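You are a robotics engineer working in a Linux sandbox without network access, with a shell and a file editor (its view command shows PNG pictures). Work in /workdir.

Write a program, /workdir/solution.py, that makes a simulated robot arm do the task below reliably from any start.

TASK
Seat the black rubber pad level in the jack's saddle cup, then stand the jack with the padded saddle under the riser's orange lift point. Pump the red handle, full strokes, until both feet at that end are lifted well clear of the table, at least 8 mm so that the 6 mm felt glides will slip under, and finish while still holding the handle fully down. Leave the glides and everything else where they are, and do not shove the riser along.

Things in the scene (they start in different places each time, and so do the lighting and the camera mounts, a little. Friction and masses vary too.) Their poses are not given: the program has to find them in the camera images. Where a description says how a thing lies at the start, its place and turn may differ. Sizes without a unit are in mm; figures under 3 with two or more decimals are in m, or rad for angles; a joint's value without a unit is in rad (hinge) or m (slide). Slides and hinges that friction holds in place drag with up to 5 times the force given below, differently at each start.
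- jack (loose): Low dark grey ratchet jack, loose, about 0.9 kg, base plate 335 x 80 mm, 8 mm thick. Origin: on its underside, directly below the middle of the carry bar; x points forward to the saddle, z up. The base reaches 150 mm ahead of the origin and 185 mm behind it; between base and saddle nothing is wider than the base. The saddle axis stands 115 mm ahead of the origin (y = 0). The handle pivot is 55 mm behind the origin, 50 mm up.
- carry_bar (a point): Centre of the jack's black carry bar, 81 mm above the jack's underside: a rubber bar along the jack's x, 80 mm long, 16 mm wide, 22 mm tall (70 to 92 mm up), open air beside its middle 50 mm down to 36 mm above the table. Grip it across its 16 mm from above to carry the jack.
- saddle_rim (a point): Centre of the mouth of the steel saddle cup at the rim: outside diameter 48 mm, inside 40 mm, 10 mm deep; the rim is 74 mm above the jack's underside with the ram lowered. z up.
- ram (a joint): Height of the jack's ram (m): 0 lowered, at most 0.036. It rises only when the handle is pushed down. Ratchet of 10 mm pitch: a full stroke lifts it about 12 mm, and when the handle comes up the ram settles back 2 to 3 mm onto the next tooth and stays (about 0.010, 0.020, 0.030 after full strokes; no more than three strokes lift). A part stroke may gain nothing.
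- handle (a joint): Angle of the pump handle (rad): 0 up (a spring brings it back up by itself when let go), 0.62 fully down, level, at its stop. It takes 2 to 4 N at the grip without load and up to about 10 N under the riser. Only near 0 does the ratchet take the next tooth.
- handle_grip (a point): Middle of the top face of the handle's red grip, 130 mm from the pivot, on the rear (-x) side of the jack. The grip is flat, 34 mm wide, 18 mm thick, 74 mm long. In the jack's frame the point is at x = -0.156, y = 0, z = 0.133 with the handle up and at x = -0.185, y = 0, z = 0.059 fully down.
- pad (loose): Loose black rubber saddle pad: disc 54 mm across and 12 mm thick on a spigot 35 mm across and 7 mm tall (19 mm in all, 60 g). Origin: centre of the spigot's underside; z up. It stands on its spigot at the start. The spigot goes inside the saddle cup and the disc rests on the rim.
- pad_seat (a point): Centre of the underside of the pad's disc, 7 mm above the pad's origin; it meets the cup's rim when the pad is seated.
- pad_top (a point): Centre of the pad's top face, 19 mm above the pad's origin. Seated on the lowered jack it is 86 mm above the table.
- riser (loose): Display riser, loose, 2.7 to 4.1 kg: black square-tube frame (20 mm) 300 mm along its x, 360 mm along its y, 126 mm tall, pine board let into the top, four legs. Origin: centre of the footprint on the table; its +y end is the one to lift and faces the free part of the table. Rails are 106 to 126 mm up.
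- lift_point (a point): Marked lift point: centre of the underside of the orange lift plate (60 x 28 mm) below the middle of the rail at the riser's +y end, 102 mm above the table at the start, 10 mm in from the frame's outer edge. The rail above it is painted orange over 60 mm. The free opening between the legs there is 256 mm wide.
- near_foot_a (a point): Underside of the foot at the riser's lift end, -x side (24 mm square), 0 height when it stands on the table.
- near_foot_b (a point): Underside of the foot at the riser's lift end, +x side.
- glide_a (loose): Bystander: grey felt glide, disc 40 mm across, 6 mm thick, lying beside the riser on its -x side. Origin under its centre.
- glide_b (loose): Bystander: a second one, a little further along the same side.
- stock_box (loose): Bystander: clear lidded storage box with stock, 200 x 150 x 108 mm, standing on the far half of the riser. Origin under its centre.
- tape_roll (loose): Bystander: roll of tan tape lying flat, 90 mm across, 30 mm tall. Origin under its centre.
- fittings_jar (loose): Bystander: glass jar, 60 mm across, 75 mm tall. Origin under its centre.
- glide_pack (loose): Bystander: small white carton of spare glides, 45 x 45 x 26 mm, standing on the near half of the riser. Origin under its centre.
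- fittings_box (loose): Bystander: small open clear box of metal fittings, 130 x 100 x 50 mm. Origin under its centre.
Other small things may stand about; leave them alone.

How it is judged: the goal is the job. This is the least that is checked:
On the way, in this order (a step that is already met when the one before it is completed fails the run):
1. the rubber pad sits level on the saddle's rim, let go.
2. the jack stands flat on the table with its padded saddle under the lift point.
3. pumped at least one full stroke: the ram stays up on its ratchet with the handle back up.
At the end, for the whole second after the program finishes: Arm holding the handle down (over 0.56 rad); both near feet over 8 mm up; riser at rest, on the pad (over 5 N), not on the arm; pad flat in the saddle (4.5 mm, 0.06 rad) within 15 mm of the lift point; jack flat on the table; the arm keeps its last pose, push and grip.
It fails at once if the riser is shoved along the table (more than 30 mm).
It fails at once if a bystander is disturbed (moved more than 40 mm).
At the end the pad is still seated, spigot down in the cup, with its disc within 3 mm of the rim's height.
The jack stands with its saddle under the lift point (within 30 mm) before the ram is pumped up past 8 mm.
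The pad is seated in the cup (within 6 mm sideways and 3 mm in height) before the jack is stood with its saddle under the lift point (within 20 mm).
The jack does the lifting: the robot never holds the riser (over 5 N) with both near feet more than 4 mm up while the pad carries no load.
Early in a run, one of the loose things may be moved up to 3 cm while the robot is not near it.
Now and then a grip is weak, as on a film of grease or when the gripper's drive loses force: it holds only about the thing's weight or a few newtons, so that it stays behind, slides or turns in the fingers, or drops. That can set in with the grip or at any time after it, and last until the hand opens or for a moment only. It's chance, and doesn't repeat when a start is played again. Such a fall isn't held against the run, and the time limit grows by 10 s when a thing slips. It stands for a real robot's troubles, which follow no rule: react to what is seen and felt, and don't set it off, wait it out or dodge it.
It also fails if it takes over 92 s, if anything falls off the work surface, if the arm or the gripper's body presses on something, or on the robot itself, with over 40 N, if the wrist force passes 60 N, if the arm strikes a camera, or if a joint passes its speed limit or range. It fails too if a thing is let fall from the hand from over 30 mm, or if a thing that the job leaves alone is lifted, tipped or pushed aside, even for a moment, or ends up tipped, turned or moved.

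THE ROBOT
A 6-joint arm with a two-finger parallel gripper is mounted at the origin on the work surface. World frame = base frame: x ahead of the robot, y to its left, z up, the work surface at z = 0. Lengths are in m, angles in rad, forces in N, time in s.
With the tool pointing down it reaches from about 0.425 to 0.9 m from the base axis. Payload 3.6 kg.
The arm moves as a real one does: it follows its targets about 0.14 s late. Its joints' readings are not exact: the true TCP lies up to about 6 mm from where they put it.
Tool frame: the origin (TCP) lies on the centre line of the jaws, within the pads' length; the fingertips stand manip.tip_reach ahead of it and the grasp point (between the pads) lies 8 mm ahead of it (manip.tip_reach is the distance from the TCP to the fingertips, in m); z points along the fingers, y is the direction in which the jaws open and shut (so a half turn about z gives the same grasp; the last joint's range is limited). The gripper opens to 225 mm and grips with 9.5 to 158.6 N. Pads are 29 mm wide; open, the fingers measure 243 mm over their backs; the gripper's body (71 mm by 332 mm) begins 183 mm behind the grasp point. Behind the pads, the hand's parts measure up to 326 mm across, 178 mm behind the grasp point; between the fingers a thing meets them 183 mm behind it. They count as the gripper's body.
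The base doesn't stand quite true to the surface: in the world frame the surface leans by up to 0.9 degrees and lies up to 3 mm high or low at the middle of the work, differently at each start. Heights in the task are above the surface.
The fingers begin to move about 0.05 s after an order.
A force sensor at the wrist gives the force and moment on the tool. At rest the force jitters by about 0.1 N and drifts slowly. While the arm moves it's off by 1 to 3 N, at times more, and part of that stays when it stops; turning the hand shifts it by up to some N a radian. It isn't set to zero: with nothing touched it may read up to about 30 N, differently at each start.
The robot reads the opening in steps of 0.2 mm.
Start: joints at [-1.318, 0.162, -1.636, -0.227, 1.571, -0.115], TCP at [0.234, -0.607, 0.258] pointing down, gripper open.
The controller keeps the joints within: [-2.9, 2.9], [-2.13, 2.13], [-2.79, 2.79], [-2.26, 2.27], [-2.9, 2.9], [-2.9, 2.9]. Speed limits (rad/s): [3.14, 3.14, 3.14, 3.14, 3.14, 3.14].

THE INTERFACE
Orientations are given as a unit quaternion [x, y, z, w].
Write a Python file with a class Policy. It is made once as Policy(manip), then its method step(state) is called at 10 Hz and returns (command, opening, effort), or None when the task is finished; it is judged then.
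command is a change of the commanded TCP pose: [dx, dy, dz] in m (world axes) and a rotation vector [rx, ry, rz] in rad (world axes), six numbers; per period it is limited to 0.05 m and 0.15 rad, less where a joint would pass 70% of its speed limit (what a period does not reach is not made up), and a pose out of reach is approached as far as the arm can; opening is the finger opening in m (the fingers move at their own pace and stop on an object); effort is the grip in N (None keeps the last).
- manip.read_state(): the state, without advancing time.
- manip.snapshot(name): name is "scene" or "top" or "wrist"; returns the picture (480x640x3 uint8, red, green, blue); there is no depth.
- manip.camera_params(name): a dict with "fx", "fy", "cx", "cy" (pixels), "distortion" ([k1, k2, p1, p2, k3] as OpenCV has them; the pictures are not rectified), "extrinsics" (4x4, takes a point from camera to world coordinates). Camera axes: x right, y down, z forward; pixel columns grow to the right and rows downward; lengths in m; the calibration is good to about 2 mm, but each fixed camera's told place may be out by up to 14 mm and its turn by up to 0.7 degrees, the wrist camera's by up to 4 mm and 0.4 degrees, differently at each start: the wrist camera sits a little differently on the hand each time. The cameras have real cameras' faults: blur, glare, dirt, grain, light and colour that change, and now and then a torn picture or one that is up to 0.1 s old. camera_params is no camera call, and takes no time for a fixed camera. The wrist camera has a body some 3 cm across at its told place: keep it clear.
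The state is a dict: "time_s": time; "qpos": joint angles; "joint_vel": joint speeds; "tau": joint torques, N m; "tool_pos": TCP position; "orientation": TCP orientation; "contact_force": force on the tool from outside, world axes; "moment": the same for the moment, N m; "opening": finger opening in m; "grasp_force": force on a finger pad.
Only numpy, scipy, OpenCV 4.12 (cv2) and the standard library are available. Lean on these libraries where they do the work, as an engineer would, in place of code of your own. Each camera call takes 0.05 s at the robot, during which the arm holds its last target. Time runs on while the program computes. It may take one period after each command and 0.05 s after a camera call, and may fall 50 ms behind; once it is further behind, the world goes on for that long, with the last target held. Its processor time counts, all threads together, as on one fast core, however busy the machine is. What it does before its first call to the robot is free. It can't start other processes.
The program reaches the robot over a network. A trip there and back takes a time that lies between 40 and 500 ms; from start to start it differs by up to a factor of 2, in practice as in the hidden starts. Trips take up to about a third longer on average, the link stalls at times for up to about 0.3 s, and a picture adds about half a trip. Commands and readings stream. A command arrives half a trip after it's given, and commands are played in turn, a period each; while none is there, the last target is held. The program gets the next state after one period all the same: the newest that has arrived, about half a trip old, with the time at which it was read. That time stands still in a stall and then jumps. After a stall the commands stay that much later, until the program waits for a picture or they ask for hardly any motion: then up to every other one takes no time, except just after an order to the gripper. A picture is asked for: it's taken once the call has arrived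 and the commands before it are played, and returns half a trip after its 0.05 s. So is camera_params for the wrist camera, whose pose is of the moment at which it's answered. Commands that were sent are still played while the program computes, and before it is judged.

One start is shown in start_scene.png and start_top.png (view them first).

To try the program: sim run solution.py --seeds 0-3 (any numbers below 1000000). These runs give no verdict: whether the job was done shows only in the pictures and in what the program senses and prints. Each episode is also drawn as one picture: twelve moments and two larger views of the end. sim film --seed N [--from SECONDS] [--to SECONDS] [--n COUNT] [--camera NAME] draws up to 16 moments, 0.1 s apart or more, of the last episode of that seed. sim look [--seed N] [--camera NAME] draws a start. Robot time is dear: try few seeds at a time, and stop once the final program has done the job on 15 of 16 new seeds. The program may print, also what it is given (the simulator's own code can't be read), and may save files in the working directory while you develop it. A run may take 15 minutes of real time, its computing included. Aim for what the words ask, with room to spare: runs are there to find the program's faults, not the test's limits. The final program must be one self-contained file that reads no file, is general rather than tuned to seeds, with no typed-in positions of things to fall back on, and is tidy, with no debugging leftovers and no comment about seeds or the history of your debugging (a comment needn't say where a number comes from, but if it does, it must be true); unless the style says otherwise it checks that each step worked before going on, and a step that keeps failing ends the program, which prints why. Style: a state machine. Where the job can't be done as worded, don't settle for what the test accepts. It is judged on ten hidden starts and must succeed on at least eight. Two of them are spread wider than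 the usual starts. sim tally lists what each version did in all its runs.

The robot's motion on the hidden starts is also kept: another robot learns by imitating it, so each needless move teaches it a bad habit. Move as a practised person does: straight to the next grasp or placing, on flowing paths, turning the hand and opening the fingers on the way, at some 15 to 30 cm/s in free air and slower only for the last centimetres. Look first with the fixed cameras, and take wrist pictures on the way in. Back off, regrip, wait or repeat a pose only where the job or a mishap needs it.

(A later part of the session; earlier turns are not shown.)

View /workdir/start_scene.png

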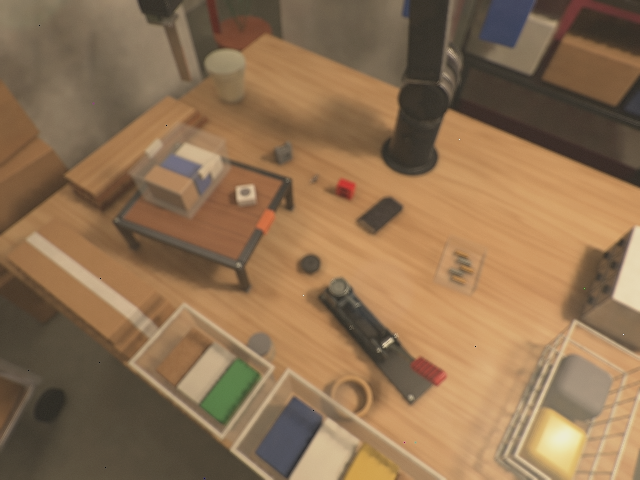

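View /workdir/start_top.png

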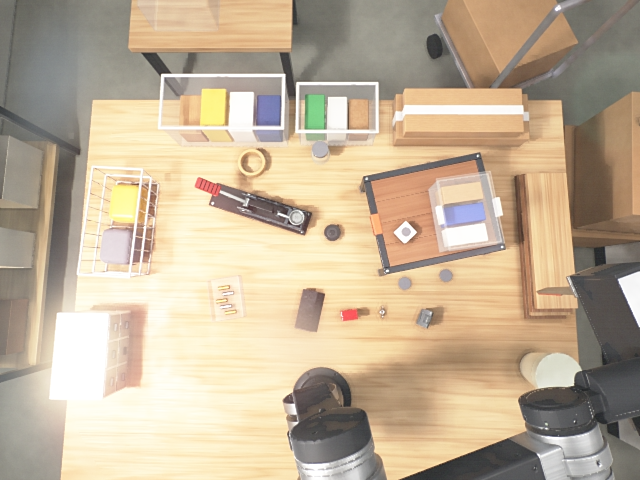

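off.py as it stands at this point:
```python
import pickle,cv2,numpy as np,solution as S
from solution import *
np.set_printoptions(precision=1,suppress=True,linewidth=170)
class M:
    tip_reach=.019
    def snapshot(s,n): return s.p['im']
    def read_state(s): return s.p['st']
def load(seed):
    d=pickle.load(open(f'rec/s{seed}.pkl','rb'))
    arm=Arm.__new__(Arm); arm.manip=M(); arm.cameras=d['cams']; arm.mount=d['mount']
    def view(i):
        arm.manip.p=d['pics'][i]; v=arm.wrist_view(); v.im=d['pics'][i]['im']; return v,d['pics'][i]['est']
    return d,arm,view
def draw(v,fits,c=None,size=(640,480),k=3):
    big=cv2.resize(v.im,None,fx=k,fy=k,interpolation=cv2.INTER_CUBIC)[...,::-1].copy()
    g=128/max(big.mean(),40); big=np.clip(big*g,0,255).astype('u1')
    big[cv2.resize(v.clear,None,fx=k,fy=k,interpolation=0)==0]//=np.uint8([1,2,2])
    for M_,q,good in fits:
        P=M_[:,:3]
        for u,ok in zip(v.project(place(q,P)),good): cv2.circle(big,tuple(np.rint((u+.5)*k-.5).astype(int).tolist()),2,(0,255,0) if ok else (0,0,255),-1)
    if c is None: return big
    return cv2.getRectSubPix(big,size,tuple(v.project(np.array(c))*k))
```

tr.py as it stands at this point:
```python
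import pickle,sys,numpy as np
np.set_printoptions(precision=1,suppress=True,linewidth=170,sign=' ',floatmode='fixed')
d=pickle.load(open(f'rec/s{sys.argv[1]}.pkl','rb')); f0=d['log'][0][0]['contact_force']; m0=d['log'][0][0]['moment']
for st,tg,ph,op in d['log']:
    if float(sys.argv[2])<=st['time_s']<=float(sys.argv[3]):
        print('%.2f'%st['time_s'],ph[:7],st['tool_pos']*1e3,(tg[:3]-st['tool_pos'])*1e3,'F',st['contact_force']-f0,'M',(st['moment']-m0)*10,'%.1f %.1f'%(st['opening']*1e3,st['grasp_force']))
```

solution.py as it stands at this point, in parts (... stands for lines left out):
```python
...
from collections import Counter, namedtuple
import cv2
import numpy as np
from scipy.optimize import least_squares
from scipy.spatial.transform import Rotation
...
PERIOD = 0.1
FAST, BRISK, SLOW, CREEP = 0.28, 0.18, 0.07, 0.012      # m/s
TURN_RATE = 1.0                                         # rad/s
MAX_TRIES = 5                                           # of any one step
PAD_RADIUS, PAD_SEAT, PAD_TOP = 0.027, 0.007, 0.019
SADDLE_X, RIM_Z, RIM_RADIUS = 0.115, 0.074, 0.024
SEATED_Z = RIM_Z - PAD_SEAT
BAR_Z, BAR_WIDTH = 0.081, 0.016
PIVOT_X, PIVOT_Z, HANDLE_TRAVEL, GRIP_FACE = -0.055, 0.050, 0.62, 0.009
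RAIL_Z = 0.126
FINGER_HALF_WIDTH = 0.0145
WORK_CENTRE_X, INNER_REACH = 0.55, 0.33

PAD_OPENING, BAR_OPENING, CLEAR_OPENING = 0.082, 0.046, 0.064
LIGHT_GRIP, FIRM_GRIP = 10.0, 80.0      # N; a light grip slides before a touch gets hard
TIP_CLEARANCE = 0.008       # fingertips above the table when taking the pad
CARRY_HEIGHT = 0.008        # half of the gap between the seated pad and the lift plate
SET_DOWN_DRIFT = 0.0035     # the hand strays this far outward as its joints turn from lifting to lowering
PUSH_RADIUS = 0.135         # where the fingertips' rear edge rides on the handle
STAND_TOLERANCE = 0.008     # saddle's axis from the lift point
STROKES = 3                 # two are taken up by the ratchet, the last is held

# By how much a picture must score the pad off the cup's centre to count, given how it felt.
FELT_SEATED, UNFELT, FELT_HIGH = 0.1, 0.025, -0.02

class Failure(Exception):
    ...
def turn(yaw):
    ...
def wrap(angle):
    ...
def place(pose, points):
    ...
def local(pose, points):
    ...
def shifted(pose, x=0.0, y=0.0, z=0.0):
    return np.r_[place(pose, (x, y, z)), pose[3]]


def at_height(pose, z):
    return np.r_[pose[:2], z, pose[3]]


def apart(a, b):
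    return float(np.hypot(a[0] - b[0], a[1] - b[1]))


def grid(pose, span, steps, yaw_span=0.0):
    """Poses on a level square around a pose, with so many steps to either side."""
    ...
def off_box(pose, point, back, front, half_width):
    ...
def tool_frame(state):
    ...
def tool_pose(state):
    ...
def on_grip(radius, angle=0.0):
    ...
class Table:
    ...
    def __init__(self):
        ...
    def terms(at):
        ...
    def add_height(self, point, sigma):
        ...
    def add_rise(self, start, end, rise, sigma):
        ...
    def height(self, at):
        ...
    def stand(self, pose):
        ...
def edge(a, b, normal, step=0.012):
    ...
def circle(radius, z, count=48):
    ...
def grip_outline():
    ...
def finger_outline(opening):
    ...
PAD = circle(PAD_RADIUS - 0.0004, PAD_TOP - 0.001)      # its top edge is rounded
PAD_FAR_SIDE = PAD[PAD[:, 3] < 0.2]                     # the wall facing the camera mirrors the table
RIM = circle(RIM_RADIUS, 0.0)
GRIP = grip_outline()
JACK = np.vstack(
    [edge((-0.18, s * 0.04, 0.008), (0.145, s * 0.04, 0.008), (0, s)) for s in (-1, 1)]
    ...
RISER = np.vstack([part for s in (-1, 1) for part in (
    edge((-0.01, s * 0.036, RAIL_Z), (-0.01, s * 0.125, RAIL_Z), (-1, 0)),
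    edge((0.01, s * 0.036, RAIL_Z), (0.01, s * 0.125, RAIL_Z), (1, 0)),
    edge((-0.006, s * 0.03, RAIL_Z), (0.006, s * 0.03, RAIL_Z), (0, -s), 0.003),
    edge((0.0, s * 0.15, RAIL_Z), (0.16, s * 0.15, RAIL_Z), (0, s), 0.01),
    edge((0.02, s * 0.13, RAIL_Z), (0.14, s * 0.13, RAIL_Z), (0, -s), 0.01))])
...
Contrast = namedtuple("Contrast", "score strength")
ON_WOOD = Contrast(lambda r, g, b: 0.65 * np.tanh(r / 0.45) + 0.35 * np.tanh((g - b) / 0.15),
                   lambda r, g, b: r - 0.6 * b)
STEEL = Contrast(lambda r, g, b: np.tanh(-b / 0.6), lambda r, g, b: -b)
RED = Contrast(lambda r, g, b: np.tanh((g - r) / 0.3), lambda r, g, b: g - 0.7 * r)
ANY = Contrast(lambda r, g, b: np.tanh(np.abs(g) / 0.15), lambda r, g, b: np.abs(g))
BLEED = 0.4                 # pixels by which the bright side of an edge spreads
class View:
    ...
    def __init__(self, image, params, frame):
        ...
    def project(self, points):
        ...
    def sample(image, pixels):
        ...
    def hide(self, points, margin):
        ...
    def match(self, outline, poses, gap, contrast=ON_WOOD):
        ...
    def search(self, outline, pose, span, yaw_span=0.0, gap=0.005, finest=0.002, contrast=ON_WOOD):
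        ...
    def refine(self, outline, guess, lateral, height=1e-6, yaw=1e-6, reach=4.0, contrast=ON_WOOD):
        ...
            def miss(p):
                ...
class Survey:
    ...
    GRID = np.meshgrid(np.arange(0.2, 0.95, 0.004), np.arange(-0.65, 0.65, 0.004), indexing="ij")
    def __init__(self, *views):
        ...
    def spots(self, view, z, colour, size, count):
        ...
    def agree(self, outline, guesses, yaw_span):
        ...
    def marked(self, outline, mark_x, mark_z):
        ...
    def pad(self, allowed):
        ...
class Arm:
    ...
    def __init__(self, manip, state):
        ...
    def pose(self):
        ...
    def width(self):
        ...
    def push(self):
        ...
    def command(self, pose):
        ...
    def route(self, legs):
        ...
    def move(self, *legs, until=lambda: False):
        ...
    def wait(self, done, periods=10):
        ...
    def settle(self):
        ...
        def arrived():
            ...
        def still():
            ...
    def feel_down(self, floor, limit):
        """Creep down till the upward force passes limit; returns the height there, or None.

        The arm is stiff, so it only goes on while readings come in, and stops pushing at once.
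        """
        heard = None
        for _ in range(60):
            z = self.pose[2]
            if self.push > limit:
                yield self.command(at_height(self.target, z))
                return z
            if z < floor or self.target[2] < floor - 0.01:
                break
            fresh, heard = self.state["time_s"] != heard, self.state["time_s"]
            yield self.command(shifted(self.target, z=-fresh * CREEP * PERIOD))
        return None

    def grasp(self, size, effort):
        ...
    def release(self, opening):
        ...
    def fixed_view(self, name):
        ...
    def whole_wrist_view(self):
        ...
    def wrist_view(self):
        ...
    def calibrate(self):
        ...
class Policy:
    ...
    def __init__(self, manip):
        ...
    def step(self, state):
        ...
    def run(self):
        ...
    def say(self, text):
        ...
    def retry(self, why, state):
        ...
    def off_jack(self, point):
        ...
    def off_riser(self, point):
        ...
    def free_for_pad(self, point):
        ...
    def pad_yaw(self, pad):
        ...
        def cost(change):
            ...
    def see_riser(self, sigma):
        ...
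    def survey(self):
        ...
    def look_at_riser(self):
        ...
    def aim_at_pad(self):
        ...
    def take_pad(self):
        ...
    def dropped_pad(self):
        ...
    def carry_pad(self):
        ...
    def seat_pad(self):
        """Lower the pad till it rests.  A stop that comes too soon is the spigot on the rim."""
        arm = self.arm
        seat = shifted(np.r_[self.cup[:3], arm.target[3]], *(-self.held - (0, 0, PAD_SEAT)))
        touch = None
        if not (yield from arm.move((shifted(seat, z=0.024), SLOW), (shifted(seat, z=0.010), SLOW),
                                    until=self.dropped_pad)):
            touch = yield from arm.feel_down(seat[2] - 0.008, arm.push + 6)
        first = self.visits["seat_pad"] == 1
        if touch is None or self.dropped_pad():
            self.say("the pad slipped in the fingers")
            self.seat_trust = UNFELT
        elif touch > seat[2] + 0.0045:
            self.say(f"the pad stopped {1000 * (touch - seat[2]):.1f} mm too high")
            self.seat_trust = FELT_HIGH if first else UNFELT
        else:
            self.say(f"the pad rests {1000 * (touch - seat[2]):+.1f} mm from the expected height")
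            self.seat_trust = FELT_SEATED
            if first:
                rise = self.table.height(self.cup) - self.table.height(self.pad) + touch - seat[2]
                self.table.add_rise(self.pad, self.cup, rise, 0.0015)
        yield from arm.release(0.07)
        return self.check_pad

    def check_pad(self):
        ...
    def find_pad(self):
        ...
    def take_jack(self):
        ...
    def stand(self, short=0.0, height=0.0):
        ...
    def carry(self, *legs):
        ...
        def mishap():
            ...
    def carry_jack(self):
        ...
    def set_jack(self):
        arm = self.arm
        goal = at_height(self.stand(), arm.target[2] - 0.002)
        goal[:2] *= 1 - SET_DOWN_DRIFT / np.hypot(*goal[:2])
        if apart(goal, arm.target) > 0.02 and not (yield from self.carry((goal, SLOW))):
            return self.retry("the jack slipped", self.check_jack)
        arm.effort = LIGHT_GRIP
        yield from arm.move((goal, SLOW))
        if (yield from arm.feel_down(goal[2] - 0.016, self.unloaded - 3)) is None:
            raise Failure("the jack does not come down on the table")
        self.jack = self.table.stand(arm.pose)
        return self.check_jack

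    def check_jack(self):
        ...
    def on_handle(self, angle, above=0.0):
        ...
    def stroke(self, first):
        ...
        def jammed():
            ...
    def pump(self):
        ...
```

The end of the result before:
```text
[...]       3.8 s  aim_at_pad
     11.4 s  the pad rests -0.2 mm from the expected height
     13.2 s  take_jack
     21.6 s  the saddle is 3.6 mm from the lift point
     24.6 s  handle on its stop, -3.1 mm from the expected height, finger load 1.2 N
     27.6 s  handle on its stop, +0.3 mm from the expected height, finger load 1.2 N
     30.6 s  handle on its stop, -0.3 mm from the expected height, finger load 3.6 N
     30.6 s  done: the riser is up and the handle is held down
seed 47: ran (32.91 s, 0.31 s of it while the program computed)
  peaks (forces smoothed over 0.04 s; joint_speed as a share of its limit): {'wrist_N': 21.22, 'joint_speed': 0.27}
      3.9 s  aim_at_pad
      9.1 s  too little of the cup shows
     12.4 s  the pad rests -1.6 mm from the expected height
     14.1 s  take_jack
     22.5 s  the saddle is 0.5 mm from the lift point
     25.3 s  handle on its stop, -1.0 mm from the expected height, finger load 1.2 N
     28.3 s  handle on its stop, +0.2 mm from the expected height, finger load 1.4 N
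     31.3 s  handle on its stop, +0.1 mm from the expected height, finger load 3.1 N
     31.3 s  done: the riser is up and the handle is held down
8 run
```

```bash
cd /workdir; cat > t12.py <<'E'
from off import *
import sys
row=[];row2=[]
def rv(d,i):
    p=d['pics'][i]; c=d['cams'][p['cam']]; v=View(p['im'],c,c['extrinsics']); v.im=p['im']; return v
for seed in sys.argv[1:]:
    d,arm,view=load(seed); P=d['pics']; e=P[-1]['est']
    # lift: refit the riser before and after in the scene camera, tipping it about its far feet
    out=[]
    for a,b in((2,-2),(1,-1)):
        v0,v1=rv(d,a),rv(d,b)
        q,_=v0.search(RISER,e['riser'],.03,.03); q,_=v0.refine(RISER,q,.005,1e-6,.02,3)
        def tipped(h):
            t=h/.342; M_=RISER.copy(); x=M_[:,0]-.342; z=M_[:,2].copy(); M_[:,0]=.342+x*np.cos(t)+z*np.sin(t); M_[:,2]=-x*np.sin(t)+z*np.cos(t); return M_
        hs=np.arange(-.005,.035,.0005)
        out.append([hs[np.argmax([v.match(tipped(h),q[None],.004)[0] for h in hs])]*1e3 for v in(v0,v1)])
    print(seed,'lift scene %.1f top %.1f'%(out[0][1]-out[0][0],out[1][1]-out[1][0]),[local(view(i)[0] and arm.pose,P[i+1]['est']['cup'][:3])*1e3 for i,p in enumerate(P) if p['phase']=='carry_pad' and 'cup' in P[i+1]['est']])
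    for i,p in enumerate(P):
        if p['phase']=='check_pad':
            v,e2=view(i); q=shifted(P[i+1]['est']['jack'],x=SADDLE_X,z=SEATED_Z); q=shifted(e2['jack'],x=SADDLE_X,z=SEATED_Z); row.append(draw(v,[(PAD[::2],q,[1]*99)],q[:3],(480,400),4))
    row2.append(draw(rv(d,-2),[],e['riser'][:3]+[0,0,.06],(480,400),3))
R=[np.hstack(r[i:i+4]) for r in(row,row2) for i in(0,4)]
cv2.imwrite('z.png',np.vstack(R))
E
python3 t12.py 40 41 42 43 44 45 46 47; python3 tr.py 43 9.7 10.6; python3 tr.py 40 11.5 13
```

View /workdir/z.png

```text
40 lift scene 17.0 top 14.5 [array([ -1.8, -16.7, -66.4]), array([ 24.8,   0.2, -66.4])]
41 lift scene 14.0 top 12.5 [array([ 28.2,  -1.5, -66.4])]
42 lift scene 13.5 top 13.0 [array([ 23.9,  -4.3, -66. ])]
43 lift scene 16.5 top 16.5 [array([ 25.2,  -1.5, -66. ])]
44 lift scene 15.0 top 12.0 [array([ 19.3,   1.1, -66.2])]
45 lift scene 16.0 top 11.5 [array([ 47.2, -15.9, -66.1])]
46 lift scene 14.0 top 16.0 [array([  9.4, -13.7, -65.9])]
47 lift scene 15.5 top 16.5 [array([  8.8, -12.6, -67.5]), array([ 23.6,   1. , -65.4])]
9.74 seat_pa [ 588.9   70.4  108.8] [-0.0  0.0 -6.0] F [ 0.1 -0.4 -0.7] M [-0.2  0.3  0.3] 53.1 10.0
9.84 seat_pa [ 588.8   70.2  105.9] [ 0.1  0.2 -4.2] F [ 0.1 -0.1 -1.1] M [-0.2  0.5  0.3] 53.1 10.0
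9.94 seat_pa [ 588.9   70.1  104.5] [-0.1  0.2 -4.1] F [-0.2  0.2 -0.5] M [-0.3  0.1  0.3] 53.1 10.0
10.04 seat_pa [ 589.0   70.1  103.4] [-0.1  0.2 -4.1] F [ 0.1  0.0 -0.4] M [-0.1  0.2  0.5] 53.1 10.0
10.14 seat_pa [ 589.0   70.1  102.2] [-0.1  0.2 -4.1] F [ 0.1 -0.0 -0.0] M [-0.0  0.2  0.5] 53.1 10.0
10.24 seat_pa [ 589.1   70.1  101.1] [-0.3  0.2  0.0] F [-1.7 -0.1  6.5] M [-0.0  6.5  0.4] 53.1 10.0
10.34 seat_pa [ 590.1   70.1  101.0] [-1.3  0.2  0.2] F [-3.4 -0.0 14.0] M [-0.4 11.9  0.4] 53.1 10.0
10.44 seat_pa [ 590.4   70.1  101.0] [-1.6  0.3  0.2] F [-2.7  0.0 13.0] M [-0.4 11.1  0.2] 53.1 10.0
10.54 seat_pa [ 590.3   70.1  100.9] [-1.5  0.2  0.3] F [ 0.4 -0.1 -0.7] M [-0.2 -0.6  0.6] 60.4 0.0
11.57 seat_pa [ 477.4  196.8   97.5] [-0.1  0.2 -4.2] F [-0.2 -0.3 -0.7] M [-0.3  0.3  0.1] 53.7 10.0
11.67 seat_pa [ 477.4  196.8   96.3] [-0.1  0.2 -4.2] F [-0.2  0.1 -0.3] M [-0.5  0.3  0.0] 53.7 10.0
11.77 seat_pa [ 477.4  196.8   95.1] [-0.1  0.2 -4.1] F [-0.4 -0.4 -0.5] M [-0.4  0.2 -0.1] 53.7 10.0
11.87 seat_pa [ 477.4  196.8   93.8] [-0.1  0.2 -4.1] F [-0.1 -0.3 -0.4] M [-0.3  0.4 -0.1] 53.7 10.0
11.97 seat_pa [ 477.4  196.8   92.7] [-0.1  0.2 -4.1] F [-0.2 -0.3 -0.4] M [-0.3  0.3  0.1] 53.7 10.0
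12.07 seat_pa [ 477.4  196.8   91.4] [-0.1  0.2 -4.1] F [-0.1 -0.3 -0.4] M [-0.2  0.2  0.1] 53.7 10.0
12.17 seat_pa [ 477.5  196.8   90.4] [-0.2  0.2 -4.3] F [-0.4 -0.5  1.4] M [-0.7  1.4  0.1] 53.7 10.0
12.27 seat_pa [ 477.6  196.8   89.2] [-0.2  0.2 -4.3] F [ 0.0 -0.2  1.3] M [-0.2  0.3  0.1] 53.7 10.0
12.37 seat_pa [ 477.6  196.8   88.0] [-0.2  0.2 -4.3] F [ 0.3 -0.4  1.3] M [ 0.2 -0.5  0.0] 53.7 10.0
12.47 seat_pa [ 477.5  196.8   86.8] [-0.2  0.2 -4.2] F [ 0.6 -0.1  1.3] M [-0.0 -0.3 -0.0] 53.7 10.0
12.57 seat_pa [ 477.5  196.8   85.5] [-0.1  0.2 -4.2] F [ 0.4  0.3  1.1] M [ 0.1 -0.2 -0.0] 53.7 10.0
12.67 seat_pa [ 477.4  196.8   84.3] [-0.1  0.2 -4.2] F [ 0.2 -0.0  1.2] M [ 0.0 -0.3  0.0] 53.7 10.0
12.77 seat_pa [ 477.4  196.8   83.1] [-0.1  0.2 -3.0] F [ 0.2 -0.5  1.5] M [ 0.1 -0.4  0.1] 53.7 10.0
12.87 seat_pa [ 477.8  196.9   82.2] [-0.5  0.1 -2.1] F [-1.3 -0.4 10.6] M [-2.8  7.2 -0.2] 53.7 10.0
12.97 seat_pa [ 477.4  196.8   81.0] [-0.1  0.2 -0.9] F [-0.0 -0.1 -1.0] M [-0.2 -0.2 -0.0] 60.0 0.0
```

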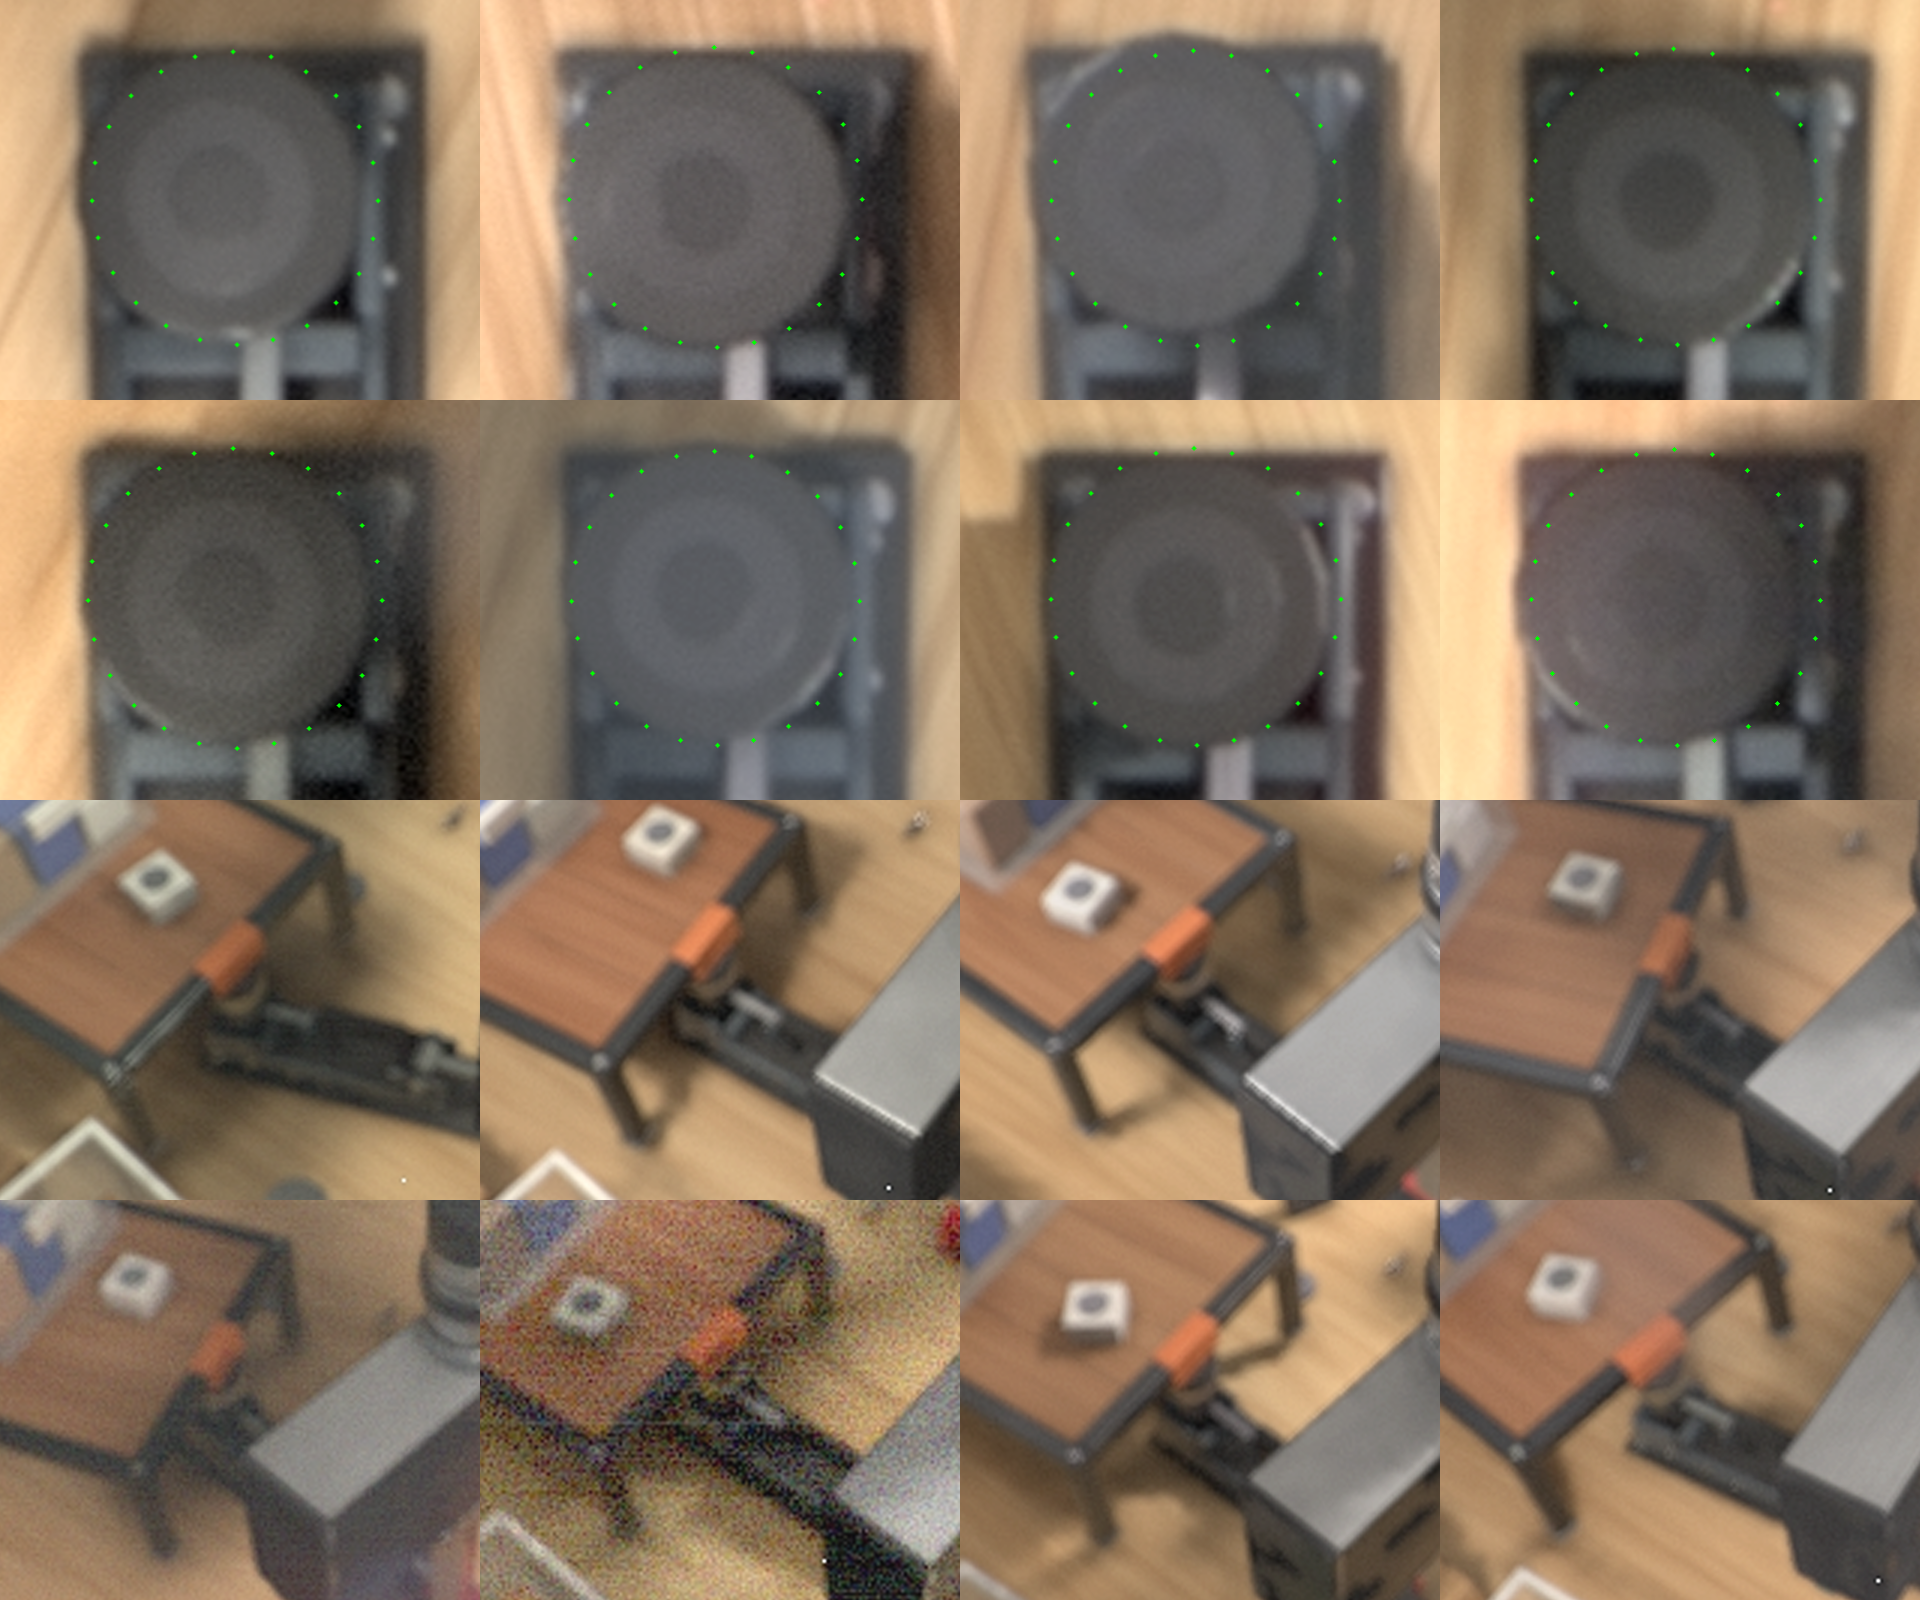

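```bash
cd /workdir; cat > t13.py <<'E'
from off import *
import sys
A=[]
for seed in (25,26,27,28,31,32,35,36,40,41,42,43,44,45,46,47):
    d,arm,view=load(seed); P=d['pics']
    i=[i for i,p in enumerate(P) if p['phase']=='take_pad'][0]
    v,e=view(i); h=P[i+1]['est']['held']; g=shifted(arm.pose,*h)
    q,f=v.refine(PAD_FAR_SIDE,g,.01,reach=3); a=local(arm.pose,q[:3])
    v.clear[:]=1; w=arm.width
    F=finger_outline(w); hnd,f2=v.refine(F[np.abs(F[:,4])>0],arm.pose,.003,reach=4,contrast=RED); b=local(arm.pose,hnd[:3])
    A.append(np.r_[h[:2],a[:2],b[:2]]*1e3); print(seed,A[-1],f.sum(),f2.sum(),(d['mount'][:3,3]-[.0863,.0211,-.2754])*1e3)
print(np.mean(A,0),np.std(A,0))
E
python3 t13.py
```

```text
25 [-0.1  0.1 -0.1  0.1 -0.7  1.5] 15 29 [0.6 2.1 0.2]
26 [0.1 0.1 0.  0.2 4.4 0.8] 15 12 [2.2 1.  0.7]
27 [-0.1  0.6 -0.1  0.6 60.1 -0.5] 15 2 [-1.2 -3.8 -1.7]
28 [-1.   1.  -1.   0.7 -0.   1.5] 13 2 [-3.2  0.4 -3.1]
31 [-0.   1.  -0.   1.  26.9 -0.1] 15 14 [-2.6 -4.3 -0.1]
32 [-0.9  0.4 -0.8  0.4 -2.6  1.9] 15 5 [-1.2 -0.   2.2]
35 [ 0.5  0.9  0.4  1.  13.8  1. ] 15 17 [ 1.7 -1.1 -2.6]
36 [-0.6  0.3 -0.5  0.2  6.6  2. ] 15 9 [-1.9 -2.1 -2.2]
40 [ 0.   0.7 -0.   0.7  6.2  1.9] 15 10 [ 0.   2.1 -2.8]
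41 [0.2 0.3 0.3 0.3 7.4 1.9] 15 12 [-2.1 -1.1  2.9]
42 [-0.8  0.9 -0.9  0.9  4.5  2.4] 15 10 [-0.4  0.4 -0.1]
43 [-0.4  0.6 -0.5  0.5 19.2  1.1] 15 25 [-4.1 -1.   1.2]
44 [-0.1  0.7 -0.1  0.8  4.5  1.7] 15 18 [0.5 1.4 2.5]
45 [-0.1  0.2 -0.1  0.2 10.3  0.9] 15 13 [ 1.3 -0.8 -1.5]
46 [-0.2  0.5 -0.2  0.5  5.5  1.4] 15 3 [-3.9 -0.1  0.4]
47 [0.  0.4 0.1 0.3 8.3 2.1] 15 7 [-2. -1. -2.]
[-0.2  0.5 -0.2  0.5 10.9  1.4] [ 0.4  0.3  0.4  0.3 14.6  0.8]
```

```bash
cd /workdir; python3 - <<'E'
s=open('solution.py').read()
def R(a,b):
    global s
    assert s.count(a)==1,(a,s.count(a)); s=s.replace(a,b)
R("SET_DOWN_DRIFT = 0.0035     # the hand strays this far outward as its joints turn from lifting to lowering\n",
  "PAD_DRIFT, JACK_DRIFT = 0.001, 0.0035   # the hand strays outward as it sets things down\n")
R('''        goal = at_height(self.stand(), arm.target[2] - 0.002)
        goal[:2] *= 1 - SET_DOWN_DRIFT / np.hypot(*goal[:2])
''','''        goal = inward(at_height(self.stand(), arm.target[2] - 0.002), JACK_DRIFT)
''')
R('''def apart(''','''def inward(pose, distance):
    """The pose, moved toward the robot's base."""
    return np.r_[pose[:2] * (1 - distance / np.hypot(*pose[:2])), pose[2:]]


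def apart(''')
R("seat = shifted(np.r_[self.cup[:3], arm.target[3]], *(-self.held - (0, 0, PAD_SEAT)))","seat = inward(shifted(np.r_[self.cup[:3], arm.target[3]], *(-self.held - (0, 0, PAD_SEAT))), PAD_DRIFT)")
R("seat[2] - 0.008, arm.push + 6","seat[2] - 0.005, arm.push + 6")
R('''        for _ in range(60):
            z = self.pose[2]
            if self.push > limit:
                yield self.command(at_height(self.target, z))
                return z
            if z < floor or self.target[2] < floor - 0.01:
                break
            fresh, heard = self.state["time_s"] != heard, self.state["time_s"]
            yield self.command(shifted(self.target, z=-fresh * CREEP * PERIOD))
        return None
''','''        while self.push < limit and self.pose[2] > floor and self.target[2] > floor - 0.01:
            fresh, heard = self.state["time_s"] != heard, self.state["time_s"]
            yield self.command(shifted(self.target, z=-CREEP * PERIOD * fresh))
        z, touched = self.pose[2], self.push >= limit
        yield self.command(at_height(self.target, z))
        return z if touched else None
''')
R('self.say("the pad slipped in the fingers")','self.say("the pad gave no firm touch")')
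open('solution.py','w').write(s)
E
sed -n '1,50p;470,900p' solution.py; awk 'length>120' solution.py; python3 -m pyflakes solution.py
```

```text
"""Seat the pad in the jack's saddle, stand the jack under the riser and pump the riser up.

A pose is (x, y, z, yaw) in the world.  The hand always points down.  Over the jack its
x axis is the jack's, so that the wrist camera looks ahead to the saddle and the riser.
"""
from collections import Counter, namedtuple

import cv2
import numpy as np
from scipy.optimize import least_squares
from scipy.spatial.transform import Rotation

cv2.setNumThreads(1)

PERIOD = 0.1
FAST, BRISK, SLOW, CREEP = 0.28, 0.18, 0.07, 0.012      # m/s
TURN_RATE = 1.0                                         # rad/s
MAX_TRIES = 5                                           # of any one step

PAD_RADIUS, PAD_SEAT, PAD_TOP = 0.027, 0.007, 0.019
SADDLE_X, RIM_Z, RIM_RADIUS = 0.115, 0.074, 0.024
SEATED_Z = RIM_Z - PAD_SEAT
BAR_Z, BAR_WIDTH = 0.081, 0.016
PIVOT_X, PIVOT_Z, HANDLE_TRAVEL, GRIP_FACE = -0.055, 0.050, 0.62, 0.009
RAIL_Z = 0.126
FINGER_HALF_WIDTH = 0.0145
WORK_CENTRE_X, INNER_REACH = 0.55, 0.33

PAD_OPENING, BAR_OPENING, CLEAR_OPENING = 0.082, 0.046, 0.064
LIGHT_GRIP, FIRM_GRIP = 10.0, 80.0      # N; a light grip slides before a touch gets hard
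TIP_CLEARANCE = 0.008       # fingertips above the table when taking the pad
CARRY_HEIGHT = 0.008        # half of the gap between the seated pad and the lift plate
PAD_DRIFT, JACK_DRIFT = 0.001, 0.0035   # the hand strays outward as it sets things down
PUSH_RADIUS = 0.135         # where the fingertips' rear edge rides on the handle
STAND_TOLERANCE = 0.008     # saddle's axis from the lift point
STROKES = 3                 # two are taken up by the ratchet, the last is held

# By how much a picture must score the pad off the cup's centre to count, given how it felt.
FELT_SEATED, UNFELT, FELT_HIGH = 0.1, 0.025, -0.02


class Failure(Exception):
    """A step that cannot be completed."""


# ---------------------------------------------------------------- geometry

def turn(yaw):
    c, s = np.cos(yaw), np.sin(yaw)
    return np.array([[c, -s, 0.0], [s, c, 0.0], [0.0, 0.0, 1.0]])
        self.stand_height = None    # of the hand above the table when the held jack stands
        self.heading = None         # of the jack under the riser
        self.visits = Counter()
        self.program = self.run()

    def step(self, state):
        self.arm = self.arm or Arm(self.manip, state)
        self.arm.state = state
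        return next(self.program, None)

    def run(self):
        state = self.survey
        try:
            while state:
                name = state.__name__
                self.visits[name] += 1
                if self.visits[name] > MAX_TRIES:
                    raise Failure(f"{name} keeps failing")
                self.say(name)
                state = yield from state()
            self.say("done: the riser is up and the handle is held down")
        except Failure as why:
            self.say(f"stopped: {why}")

    def say(self, text):
        print(f"{self.arm.state['time_s']:5.1f} s  {text}")

    def retry(self, why, state):
        self.say(why)
        return state

    # ------------------------------------------------------------ finding things

    def off_jack(self, point):
        return off_box(self.jack, point, -0.185, 0.15, 0.04)

    def off_riser(self, point):
        return off_box(self.riser, point, -0.01, 0.35, 0.15)

    def free_for_pad(self, point):
        return np.hypot(*point[:2]) > INNER_REACH and self.off_jack(point) > 0.01 and self.off_riser(point) > 0

    def pad_yaw(self, pad):
        """The turn nearest the hand's at which the open fingers clear the jack and the riser."""
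        def cost(change):
            hand = np.r_[pad[:3], self.arm.target[3] + change]
            tips, shafts = (place(hand, [(x, s * y, 0) for x in (-0.016, 0.016) for s in (-1, 1)])
                            for y in (PAD_OPENING / 2 + 0.01, PAD_OPENING / 2 + 0.04))
            room = min(0.02, *map(self.off_jack, tips), *map(self.off_riser, shafts))
            return 0.003 * abs(change) - room + (abs(self.arm.state["qpos"][5] - change) > 2.5)
        return self.arm.target[3] + min(np.linspace(-1.5, 1.5, 21), key=cost)

    def see_riser(self, sigma):
        """Update the riser and the table from a wrist picture; returns whether the riser showed."""
        view = self.arm.wrist_view()
        riser, _ = view.search(RISER, self.table.stand(self.riser), 0.045, 0.05, 0.006)
        riser, fits = view.refine(RISER, riser, 0.005, 0.008, 0.03, 5)
        if fits.sum() < 20 or abs(riser[2]) > 0.015:
            return False
        self.riser = riser
        self.table.add_height(riser, sigma)
        return True

    def survey(self):
        """Find the jack, the riser and the pad with the fixed cameras."""
        arm = self.arm
        if self.visits["survey"] == 1:
            arm.calibrate()
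        survey = Survey(arm.fixed_view("top"), arm.fixed_view("scene"))
        self.jack, jack_score = survey.marked(JACK, *on_grip(0.13))
        self.riser, riser_score = survey.marked(RISER, 0.0, RAIL_Z)
        if min(jack_score, riser_score) > 0.3:
            self.pad, pad_score = survey.pad(self.free_for_pad)
            if pad_score > 0.35:
                return self.look_at_riser
        yield arm.command(arm.target)
        return self.retry("the fixed cameras do not show everything", self.survey)

    def look_at_riser(self):
        """Cross to the pad, measuring the riser's end, and with it the table's height, on the way."""
        arm = self.arm
        arm.opening = PAD_OPENING
        rough = self.riser
        x, y, _ = local(rough, self.pad[:3])
        look = shifted(rough, x=np.clip(x, -0.115, -0.08), y=np.clip(y, -0.07, 0.07), z=0.18)
        back = np.r_[arm.target[:2] - look[:2], 0, 0] / apart(arm.target, look)
        yield from arm.move((at_height(look + 0.22 * back, 0.30), FAST), (look, FAST))
        yield from arm.settle()
        if not (self.see_riser(0.003) or self.see_riser(0.003)):
            raise Failure("the wrist camera does not show the riser")
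        if apart(self.riser, rough) < 0.02:         # the fixed cameras' error, shared by all three
            for thing in (self.jack, self.pad):
                thing[:2] += self.riser[:2] - rough[:2]
        return self.aim_at_pad

    # ------------------------------------------------------------ the pad

    def aim_at_pad(self):
        arm = self.arm
        arm.opening = PAD_OPENING
        guess = self.table.stand(np.r_[self.pad[:3], self.pad_yaw(self.pad)])
        self.last_seen = guess
        crowded = self.off_riser(guess) < 0.045 or self.off_jack(guess) < 0.045
        yield from arm.move((shifted(guess, z=0.15 if crowded else 0.10), BRISK))
        yield from arm.settle()
        view = arm.wrist_view()
        pad, score = view.search(PAD, guess, 0.05, gap=0.004)
        pad, fits = view.refine(PAD_FAR_SIDE, pad, 0.002)
        if score < 0.25 or fits.sum() < 8:
            return self.retry("the pad is not where it was", self.find_pad)
        self.pad = np.r_[pad[:3], self.pad_yaw(pad)]
        return self.take_pad

    def take_pad(self):
        arm = self.arm
        grasp = shifted(self.pad, z=TIP_CLEARANCE + self.manip.tip_reach)
        limit = arm.push + 8
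        blocked = yield from arm.move((shifted(grasp, z=0.03), BRISK), (grasp, SLOW), until=lambda: arm.push > limit)
        if not blocked:
            yield from arm.wait(lambda: arm.push > limit or arm.pose[2] < grasp[2] + 0.004, 5)
        if blocked or arm.push > limit:
            self.table.add_height(shifted(arm.pose, z=-self.manip.tip_reach), 0.006)
            yield arm.command(shifted(arm.pose, z=0.01))
            return self.retry("the fingers met something", self.find_pad)
        if not (yield from arm.grasp(2 * PAD_RADIUS, LIGHT_GRIP)):
            return self.retry("the fingers did not close on the pad", self.find_pad)
        view = arm.wrist_view()
        guess = at_height(shifted(arm.pose, x=local(arm.pose, self.pad[:3])[0]), self.pad[2])
        on_table = self.pad[2] < RIM_Z / 2
        pad, fits = view.refine(PAD_FAR_SIDE, guess, 0.0015, contrast=ON_WOOD if on_table else ANY)
        self.held = local(arm.pose, (pad if fits.sum() >= 8 else guess)[:3])
        return self.carry_pad

    def dropped_pad(self):
        """Whether the fingers have lost the pad; till then its place follows the hand."""
        if self.arm.width < 2 * PAD_RADIUS - 0.006:
            return True
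        self.last_seen = self.arm.pose
        return False

    def carry_pad(self):
        """Bring the pad over the saddle, a little behind it so that the cup shows, and find the cup."""
        arm = self.arm
        start = arm.target
        look = shifted(self.table.stand(self.jack), x=SADDLE_X - 0.026, z=RIM_Z + 0.038 - self.held[2])
        legs = [(look, BRISK)]
        if start[2] < look[2] - 0.02:
            change = np.r_[look[:3] - start[:3], wrap(look[3] - start[3])]
            share = max(0.0, 1 - 0.13 / max(apart(start, look), 1e-3)) if self.off_jack(start) > 0.08 else 0.0
            legs = [(shifted(start, z=0.02), BRISK), (at_height(start + share * change, look[2] - 0.008), FAST)] + legs
        if not (yield from arm.move(*legs, until=self.dropped_pad)):
            yield from arm.settle()
        if self.dropped_pad():
            return self.retry("the pad slipped out", self.find_pad)

        view = arm.wrist_view()
        pad = shifted(arm.pose, *self.held)
        view.hide(place(pad, np.vstack([PAD, circle(PAD_RADIUS, PAD_SEAT)])[:, :3]), 2)
        jack, _ = view.search(JACK, self.table.stand(self.jack), 0.05, 0.05)
        jack, fits = view.refine(JACK, jack, 0.005, yaw=0.02)
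        if fits.sum() < 12:
            return self.retry("the jack does not show", self.carry_pad)
        self.jack = self.table.stand(jack)
        cup, _ = view.search(RIM, shifted(self.jack, x=SADDLE_X, z=RIM_Z), 0.005, 0.0, 0.002, 0.001, STEEL)
        self.cup, fits = view.refine(RIM, cup, 0.003, reach=3, contrast=STEEL)
        if fits.sum() < 13:
            return self.retry("too little of the cup shows", self.carry_pad)
        return self.seat_pad

    def seat_pad(self):
        """Lower the pad till it rests.  A stop that comes too soon is the spigot on the rim."""
        arm = self.arm
        seat = inward(shifted(np.r_[self.cup[:3], arm.target[3]], *(-self.held - (0, 0, PAD_SEAT))), PAD_DRIFT)
        touch = None
        if not (yield from arm.move((shifted(seat, z=0.024), SLOW), (shifted(seat, z=0.010), SLOW),
                                    until=self.dropped_pad)):
            touch = yield from arm.feel_down(seat[2] - 0.005, arm.push + 6)
        first = self.visits["seat_pad"] == 1
        if touch is None or self.dropped_pad():
            self.say("the pad gave no firm touch")
            self.seat_trust = UNFELT
        elif touch > seat[2] + 0.0045:
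            self.say(f"the pad stopped {1000 * (touch - seat[2]):.1f} mm too high")
            self.seat_trust = FELT_HIGH if first else UNFELT
        else:
            self.say(f"the pad rests {1000 * (touch - seat[2]):+.1f} mm from the expected height")
            self.seat_trust = FELT_SEATED
            if first:
                rise = self.table.height(self.cup) - self.table.height(self.pad) + touch - seat[2]
                self.table.add_rise(self.pad, self.cup, rise, 0.0015)
        yield from arm.release(0.07)
        return self.check_pad

    def check_pad(self):
        """Look at the saddle on the way to the carry bar."""
        arm = self.arm
        jack = self.table.stand(self.jack)
        look = shifted(jack, x=0.025, z=0.135)
        yield from arm.move((at_height(arm.target, max(arm.target[2], look[2] - 0.005)), BRISK), (look, BRISK))
        yield from arm.settle()
        view = arm.wrist_view()
        if self.cup is None:
            jack, _ = view.search(JACK, jack, 0.04, 0.05)
        clear = view.clear.copy()
        view.hide(place(shifted(jack, x=SADDLE_X, z=SEATED_Z), PAD[:, :3]), 3)
        jack, fits = view.refine(JACK, jack, 0.003, yaw=0.03, reach=5)
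        if fits.sum() >= 12:
            self.jack = self.table.stand(jack)
        view.clear = clear

        seated = shifted(self.table.stand(self.jack), x=SADDLE_X, z=SEATED_Z)
        _, bare = view.search(RIM, shifted(seated, z=PAD_SEAT), 0.004, 0.0, 0.002, 0.001, STEEL)
        poses = grid(seated, 0.03, 30)
        score = view.match(PAD, poses, 0.0012, ANY)
        in_cup = np.hypot(*(poses - seated)[:, :2].T) < 0.0035
        if bare > 0.45:
            return self.retry("the cup is empty", self.find_pad)
        if score[~in_cup].max() > score[in_cup].max() + self.seat_trust:
            self.pad = shifted(poses[score.argmax()], z=0.002)
            arm.opening = PAD_OPENING
            yield from arm.move((at_height(self.pad, look[2]), BRISK))
            return self.retry("the pad is not down in the cup", self.take_pad)
        return self.take_jack

    def find_pad(self):
        """Look for the pad from above where it was last, then with the fixed cameras."""
        arm = self.arm
        last = self.last_seen
        arm.opening, self.seat_trust = 0.12, UNFELT
        legs = [(np.r_[last[:2], 0.19, arm.target[3]], BRISK)]
        if arm.target[2] < 0.13:
            legs.insert(0, (at_height(arm.target, 0.13), BRISK))
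        yield from arm.move(*legs)
        yield from arm.settle()
        for look in (arm.wrist_view, lambda: arm.fixed_view("scene"), lambda: arm.fixed_view("top")):
            pad, score = Survey(look()).pad(lambda xy: self.free_for_pad(xy) and apart(xy, last) < 0.25)
            if score > 0.55:
                self.pad = pad
                return self.aim_at_pad
        return self.retry("the pad is not on the table", self.check_pad)

    # ------------------------------------------------------------ the jack

    def take_jack(self):
        arm = self.arm
        arm.opening = BAR_OPENING
        grasp = shifted(self.jack, z=BAR_Z + 0.003)
        legs = [(grasp, 0.1)]
        if arm.target[2] > grasp[2] + 0.028:
            legs.insert(0, (shifted(grasp, z=0.028), BRISK))
        if local(self.jack, arm.target[:3])[0] < -0.06:     # coming from over the handle
            legs.insert(0, (shifted(self.jack, x=-0.04, z=0.175), BRISK))
        limit = arm.push + 8
        if (yield from arm.move(*legs, until=lambda: arm.push > limit)):
            yield arm.command(shifted(arm.pose, z=0.01))
            return self.retry("the fingers met something", self.check_jack)
        self.unloaded = arm.push
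        if not (yield from arm.grasp(BAR_WIDTH, FIRM_GRIP)):
            return self.retry("the fingers did not close on the bar", self.check_jack)
        self.stand_height = arm.pose[2] - self.table.height(self.jack)
        yield from arm.move((at_height(arm.target, arm.pose[2] + CARRY_HEIGHT), SLOW))
        if not (yield from arm.wait(lambda: self.unloaded - arm.push > 5, 8)):
            yield from arm.release(BAR_OPENING)
            return self.retry("the jack stayed behind", self.take_jack)
        way = self.riser - self.jack
        self.heading = self.riser[3] + np.clip(wrap(np.arctan2(way[1], way[0]) - self.riser[3]), -0.4, 0.4)
        return self.carry_jack

    def stand(self, short=0.0, height=0.0):
        """The hand's pose with the held jack's saddle under the lift point, or short of it."""
        jack = shifted(np.r_[self.riser[:3], self.heading], x=-SADDLE_X - short)
        return shifted(self.table.stand(jack), z=self.stand_height + height)

    def carry(self, *legs):
        """Move with the jack; returns False if its weight goes or it strikes something."""
        arm = self.arm
        side, light, held_at = arm.state["contact_force"], 0, arm.pose

        def mishap():
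            nonlocal light, held_at
            if self.unloaded - arm.push > 3:
                light, held_at = 0, arm.pose
            else:
                light += 1
            return light >= 3 or arm.width < BAR_WIDTH - 0.005 or apart(arm.state["contact_force"], side) > 15

        if (yield from arm.move(*legs, until=mishap)):
            self.jack = self.table.stand(np.r_[(held_at[:3] + arm.target[:3]) / 2, arm.pose[3]])
            return False
        return True

    def carry_jack(self):
        """Carry the jack just clear of the table till the saddle is at the riser's rail.

        It is turned into line early, so that its ends sweep as little ground as they can.
        """
        arm = self.arm
        legs = [(self.stand(0.012, CARRY_HEIGHT), 0.1)]
        if apart(arm.target, self.stand()) > 0.09:
            near = self.stand(0.07, CARRY_HEIGHT)
            turned = np.r_[0.65 * arm.target[:3] + 0.35 * near[:3], self.heading]
            legs = [(turned, BRISK), (near, BRISK)] + legs
        for _ in range(2):
            if not (yield from self.carry(*legs)):
                return self.retry("the jack slipped", self.check_jack)
            yield from arm.settle()
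            if self.see_riser(0.0015):
                return self.set_jack
            legs = [(self.stand(-0.015, CARRY_HEIGHT), SLOW)]
        return self.retry("the lift point does not show, going by the earlier picture", self.set_jack)

    def set_jack(self):
        arm = self.arm
        goal = inward(at_height(self.stand(), arm.target[2] - 0.002), JACK_DRIFT)
        if apart(goal, arm.target) > 0.02 and not (yield from self.carry((goal, SLOW))):
            return self.retry("the jack slipped", self.check_jack)
        arm.effort = LIGHT_GRIP
        yield from arm.move((goal, SLOW))
        if (yield from arm.feel_down(goal[2] - 0.016, self.unloaded - 3)) is None:
            raise Failure("the jack does not come down on the table")
        self.jack = self.table.stand(arm.pose)
        return self.check_jack

    def check_jack(self):
        """Let go, and measure where the jack stands from above its handle."""
        arm = self.arm
        yield from arm.release(CLEAR_OPENING)
        look = shifted(self.jack, x=-0.145, z=0.185)
        legs = [(look, BRISK)]
        if arm.target[2] < look[2] - 0.02:
            up = at_height(arm.target, self.jack[2] + 0.125)
            legs = [(up, BRISK), (at_height(shifted(up, x=-0.07), look[2]), FAST)] + legs
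        yield from arm.move(*legs)
        yield from arm.settle()
        view = arm.wrist_view()
        jack, red = view.search(GRIP, self.jack, 0.06, gap=0.004, contrast=RED)
        if red < 0.3:
            self.jack = shifted(self.jack, x=-0.03)
            return self.retry("the handle does not show", self.check_jack)
        view.hide(place(jack, GRIP[:, :3]), 3)
        grip = on_grip(0.13)[0]
        poses = np.array([shifted(shifted(jack, x=grip) + (0, 0, 0, a), x=-grip) for a in np.arange(-0.4, 0.4, 0.01)])
        jack, fits = view.refine(JACK, poses[view.match(JACK, poses, 0.004).argmax()], 0.003, yaw=0.03, reach=5)
        if fits.sum() < 20:
            return self.retry("the jack does not show", self.check_jack)
        self.jack = self.table.stand(jack)
        miss = apart(shifted(self.jack, x=SADDLE_X), self.riser)
        self.say(f"the saddle is {1000 * miss:.1f} mm from the lift point")
        return self.pump if miss < STAND_TOLERANCE else self.take_jack

    # ------------------------------------------------------------ the handle

    def on_handle(self, angle, above=0.0):
        """The hand's pose with the shut fingertips on the grip."""
        x, z = on_grip(PUSH_RADIUS, angle)
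        return shifted(self.jack, x=x + FINGER_HALF_WIDTH, z=z + self.manip.tip_reach + above)

    def stroke(self, first):
        """Push the handle round to its stop; returns a finger's load early in the stroke."""
        arm = self.arm
        early, late = [], []
        levels = [self.on_handle(angle)[2] for angle in (0.12, 0.30, 0.38, 0.52)]

        def jammed():
            if levels[1] < arm.pose[2] < levels[0]:
                early.append(arm.state["grasp_force"])
            if levels[3] < arm.pose[2] < levels[2]:
                late.append(arm.push)
            return arm.push > self.unloaded + 22

        stop = self.on_handle(HANDLE_TRAVEL)
        arc = [(self.on_handle(angle), 0.11) for angle in np.linspace(0, 0.5, 8)]
        yield from arm.move(*arc, (shifted(stop, z=0.005 if first else 0.001), SLOW), until=jammed)
        touch = yield from arm.feel_down(stop[2] - 0.012, np.median(late or [self.unloaded + 8]) + 5.5)
        if touch is None or touch > stop[2] + (0.01 if first else 0.005):
            raise Failure("the handle does not go down to its stop")
        load = np.median(early or [0.0])
        self.say(f"handle on its stop, {1000 * (touch - stop[2]):+.1f} mm from the expected height, "
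                 f"finger load {load:.1f} N")
        if first:
            self.jack[2] += touch - stop[2]
        return load

    def pump(self):
        """Full strokes, till one that bears the riser from its start, which is then held."""
        arm = self.arm
        self.unloaded = arm.push
        arm.opening = 0.0
        yield from arm.move((self.on_handle(0.0, 0.008), SLOW))
        yield from arm.wait(lambda: arm.width < 0.025)
        idle = yield from self.stroke(first=True)
        for count in range(2, MAX_TRIES + 1):
            arc = [(self.on_handle(angle), 0.15) for angle in np.linspace(0.55, 0, 8)]
            yield from arm.move(*arc, (self.on_handle(0.0, 0.008), 0.1))
            load = yield from self.stroke(first=False)
            if count >= STROKES and load > idle + 0.7:
                return None
        raise Failure("the jack does not take up the riser's weight")
```

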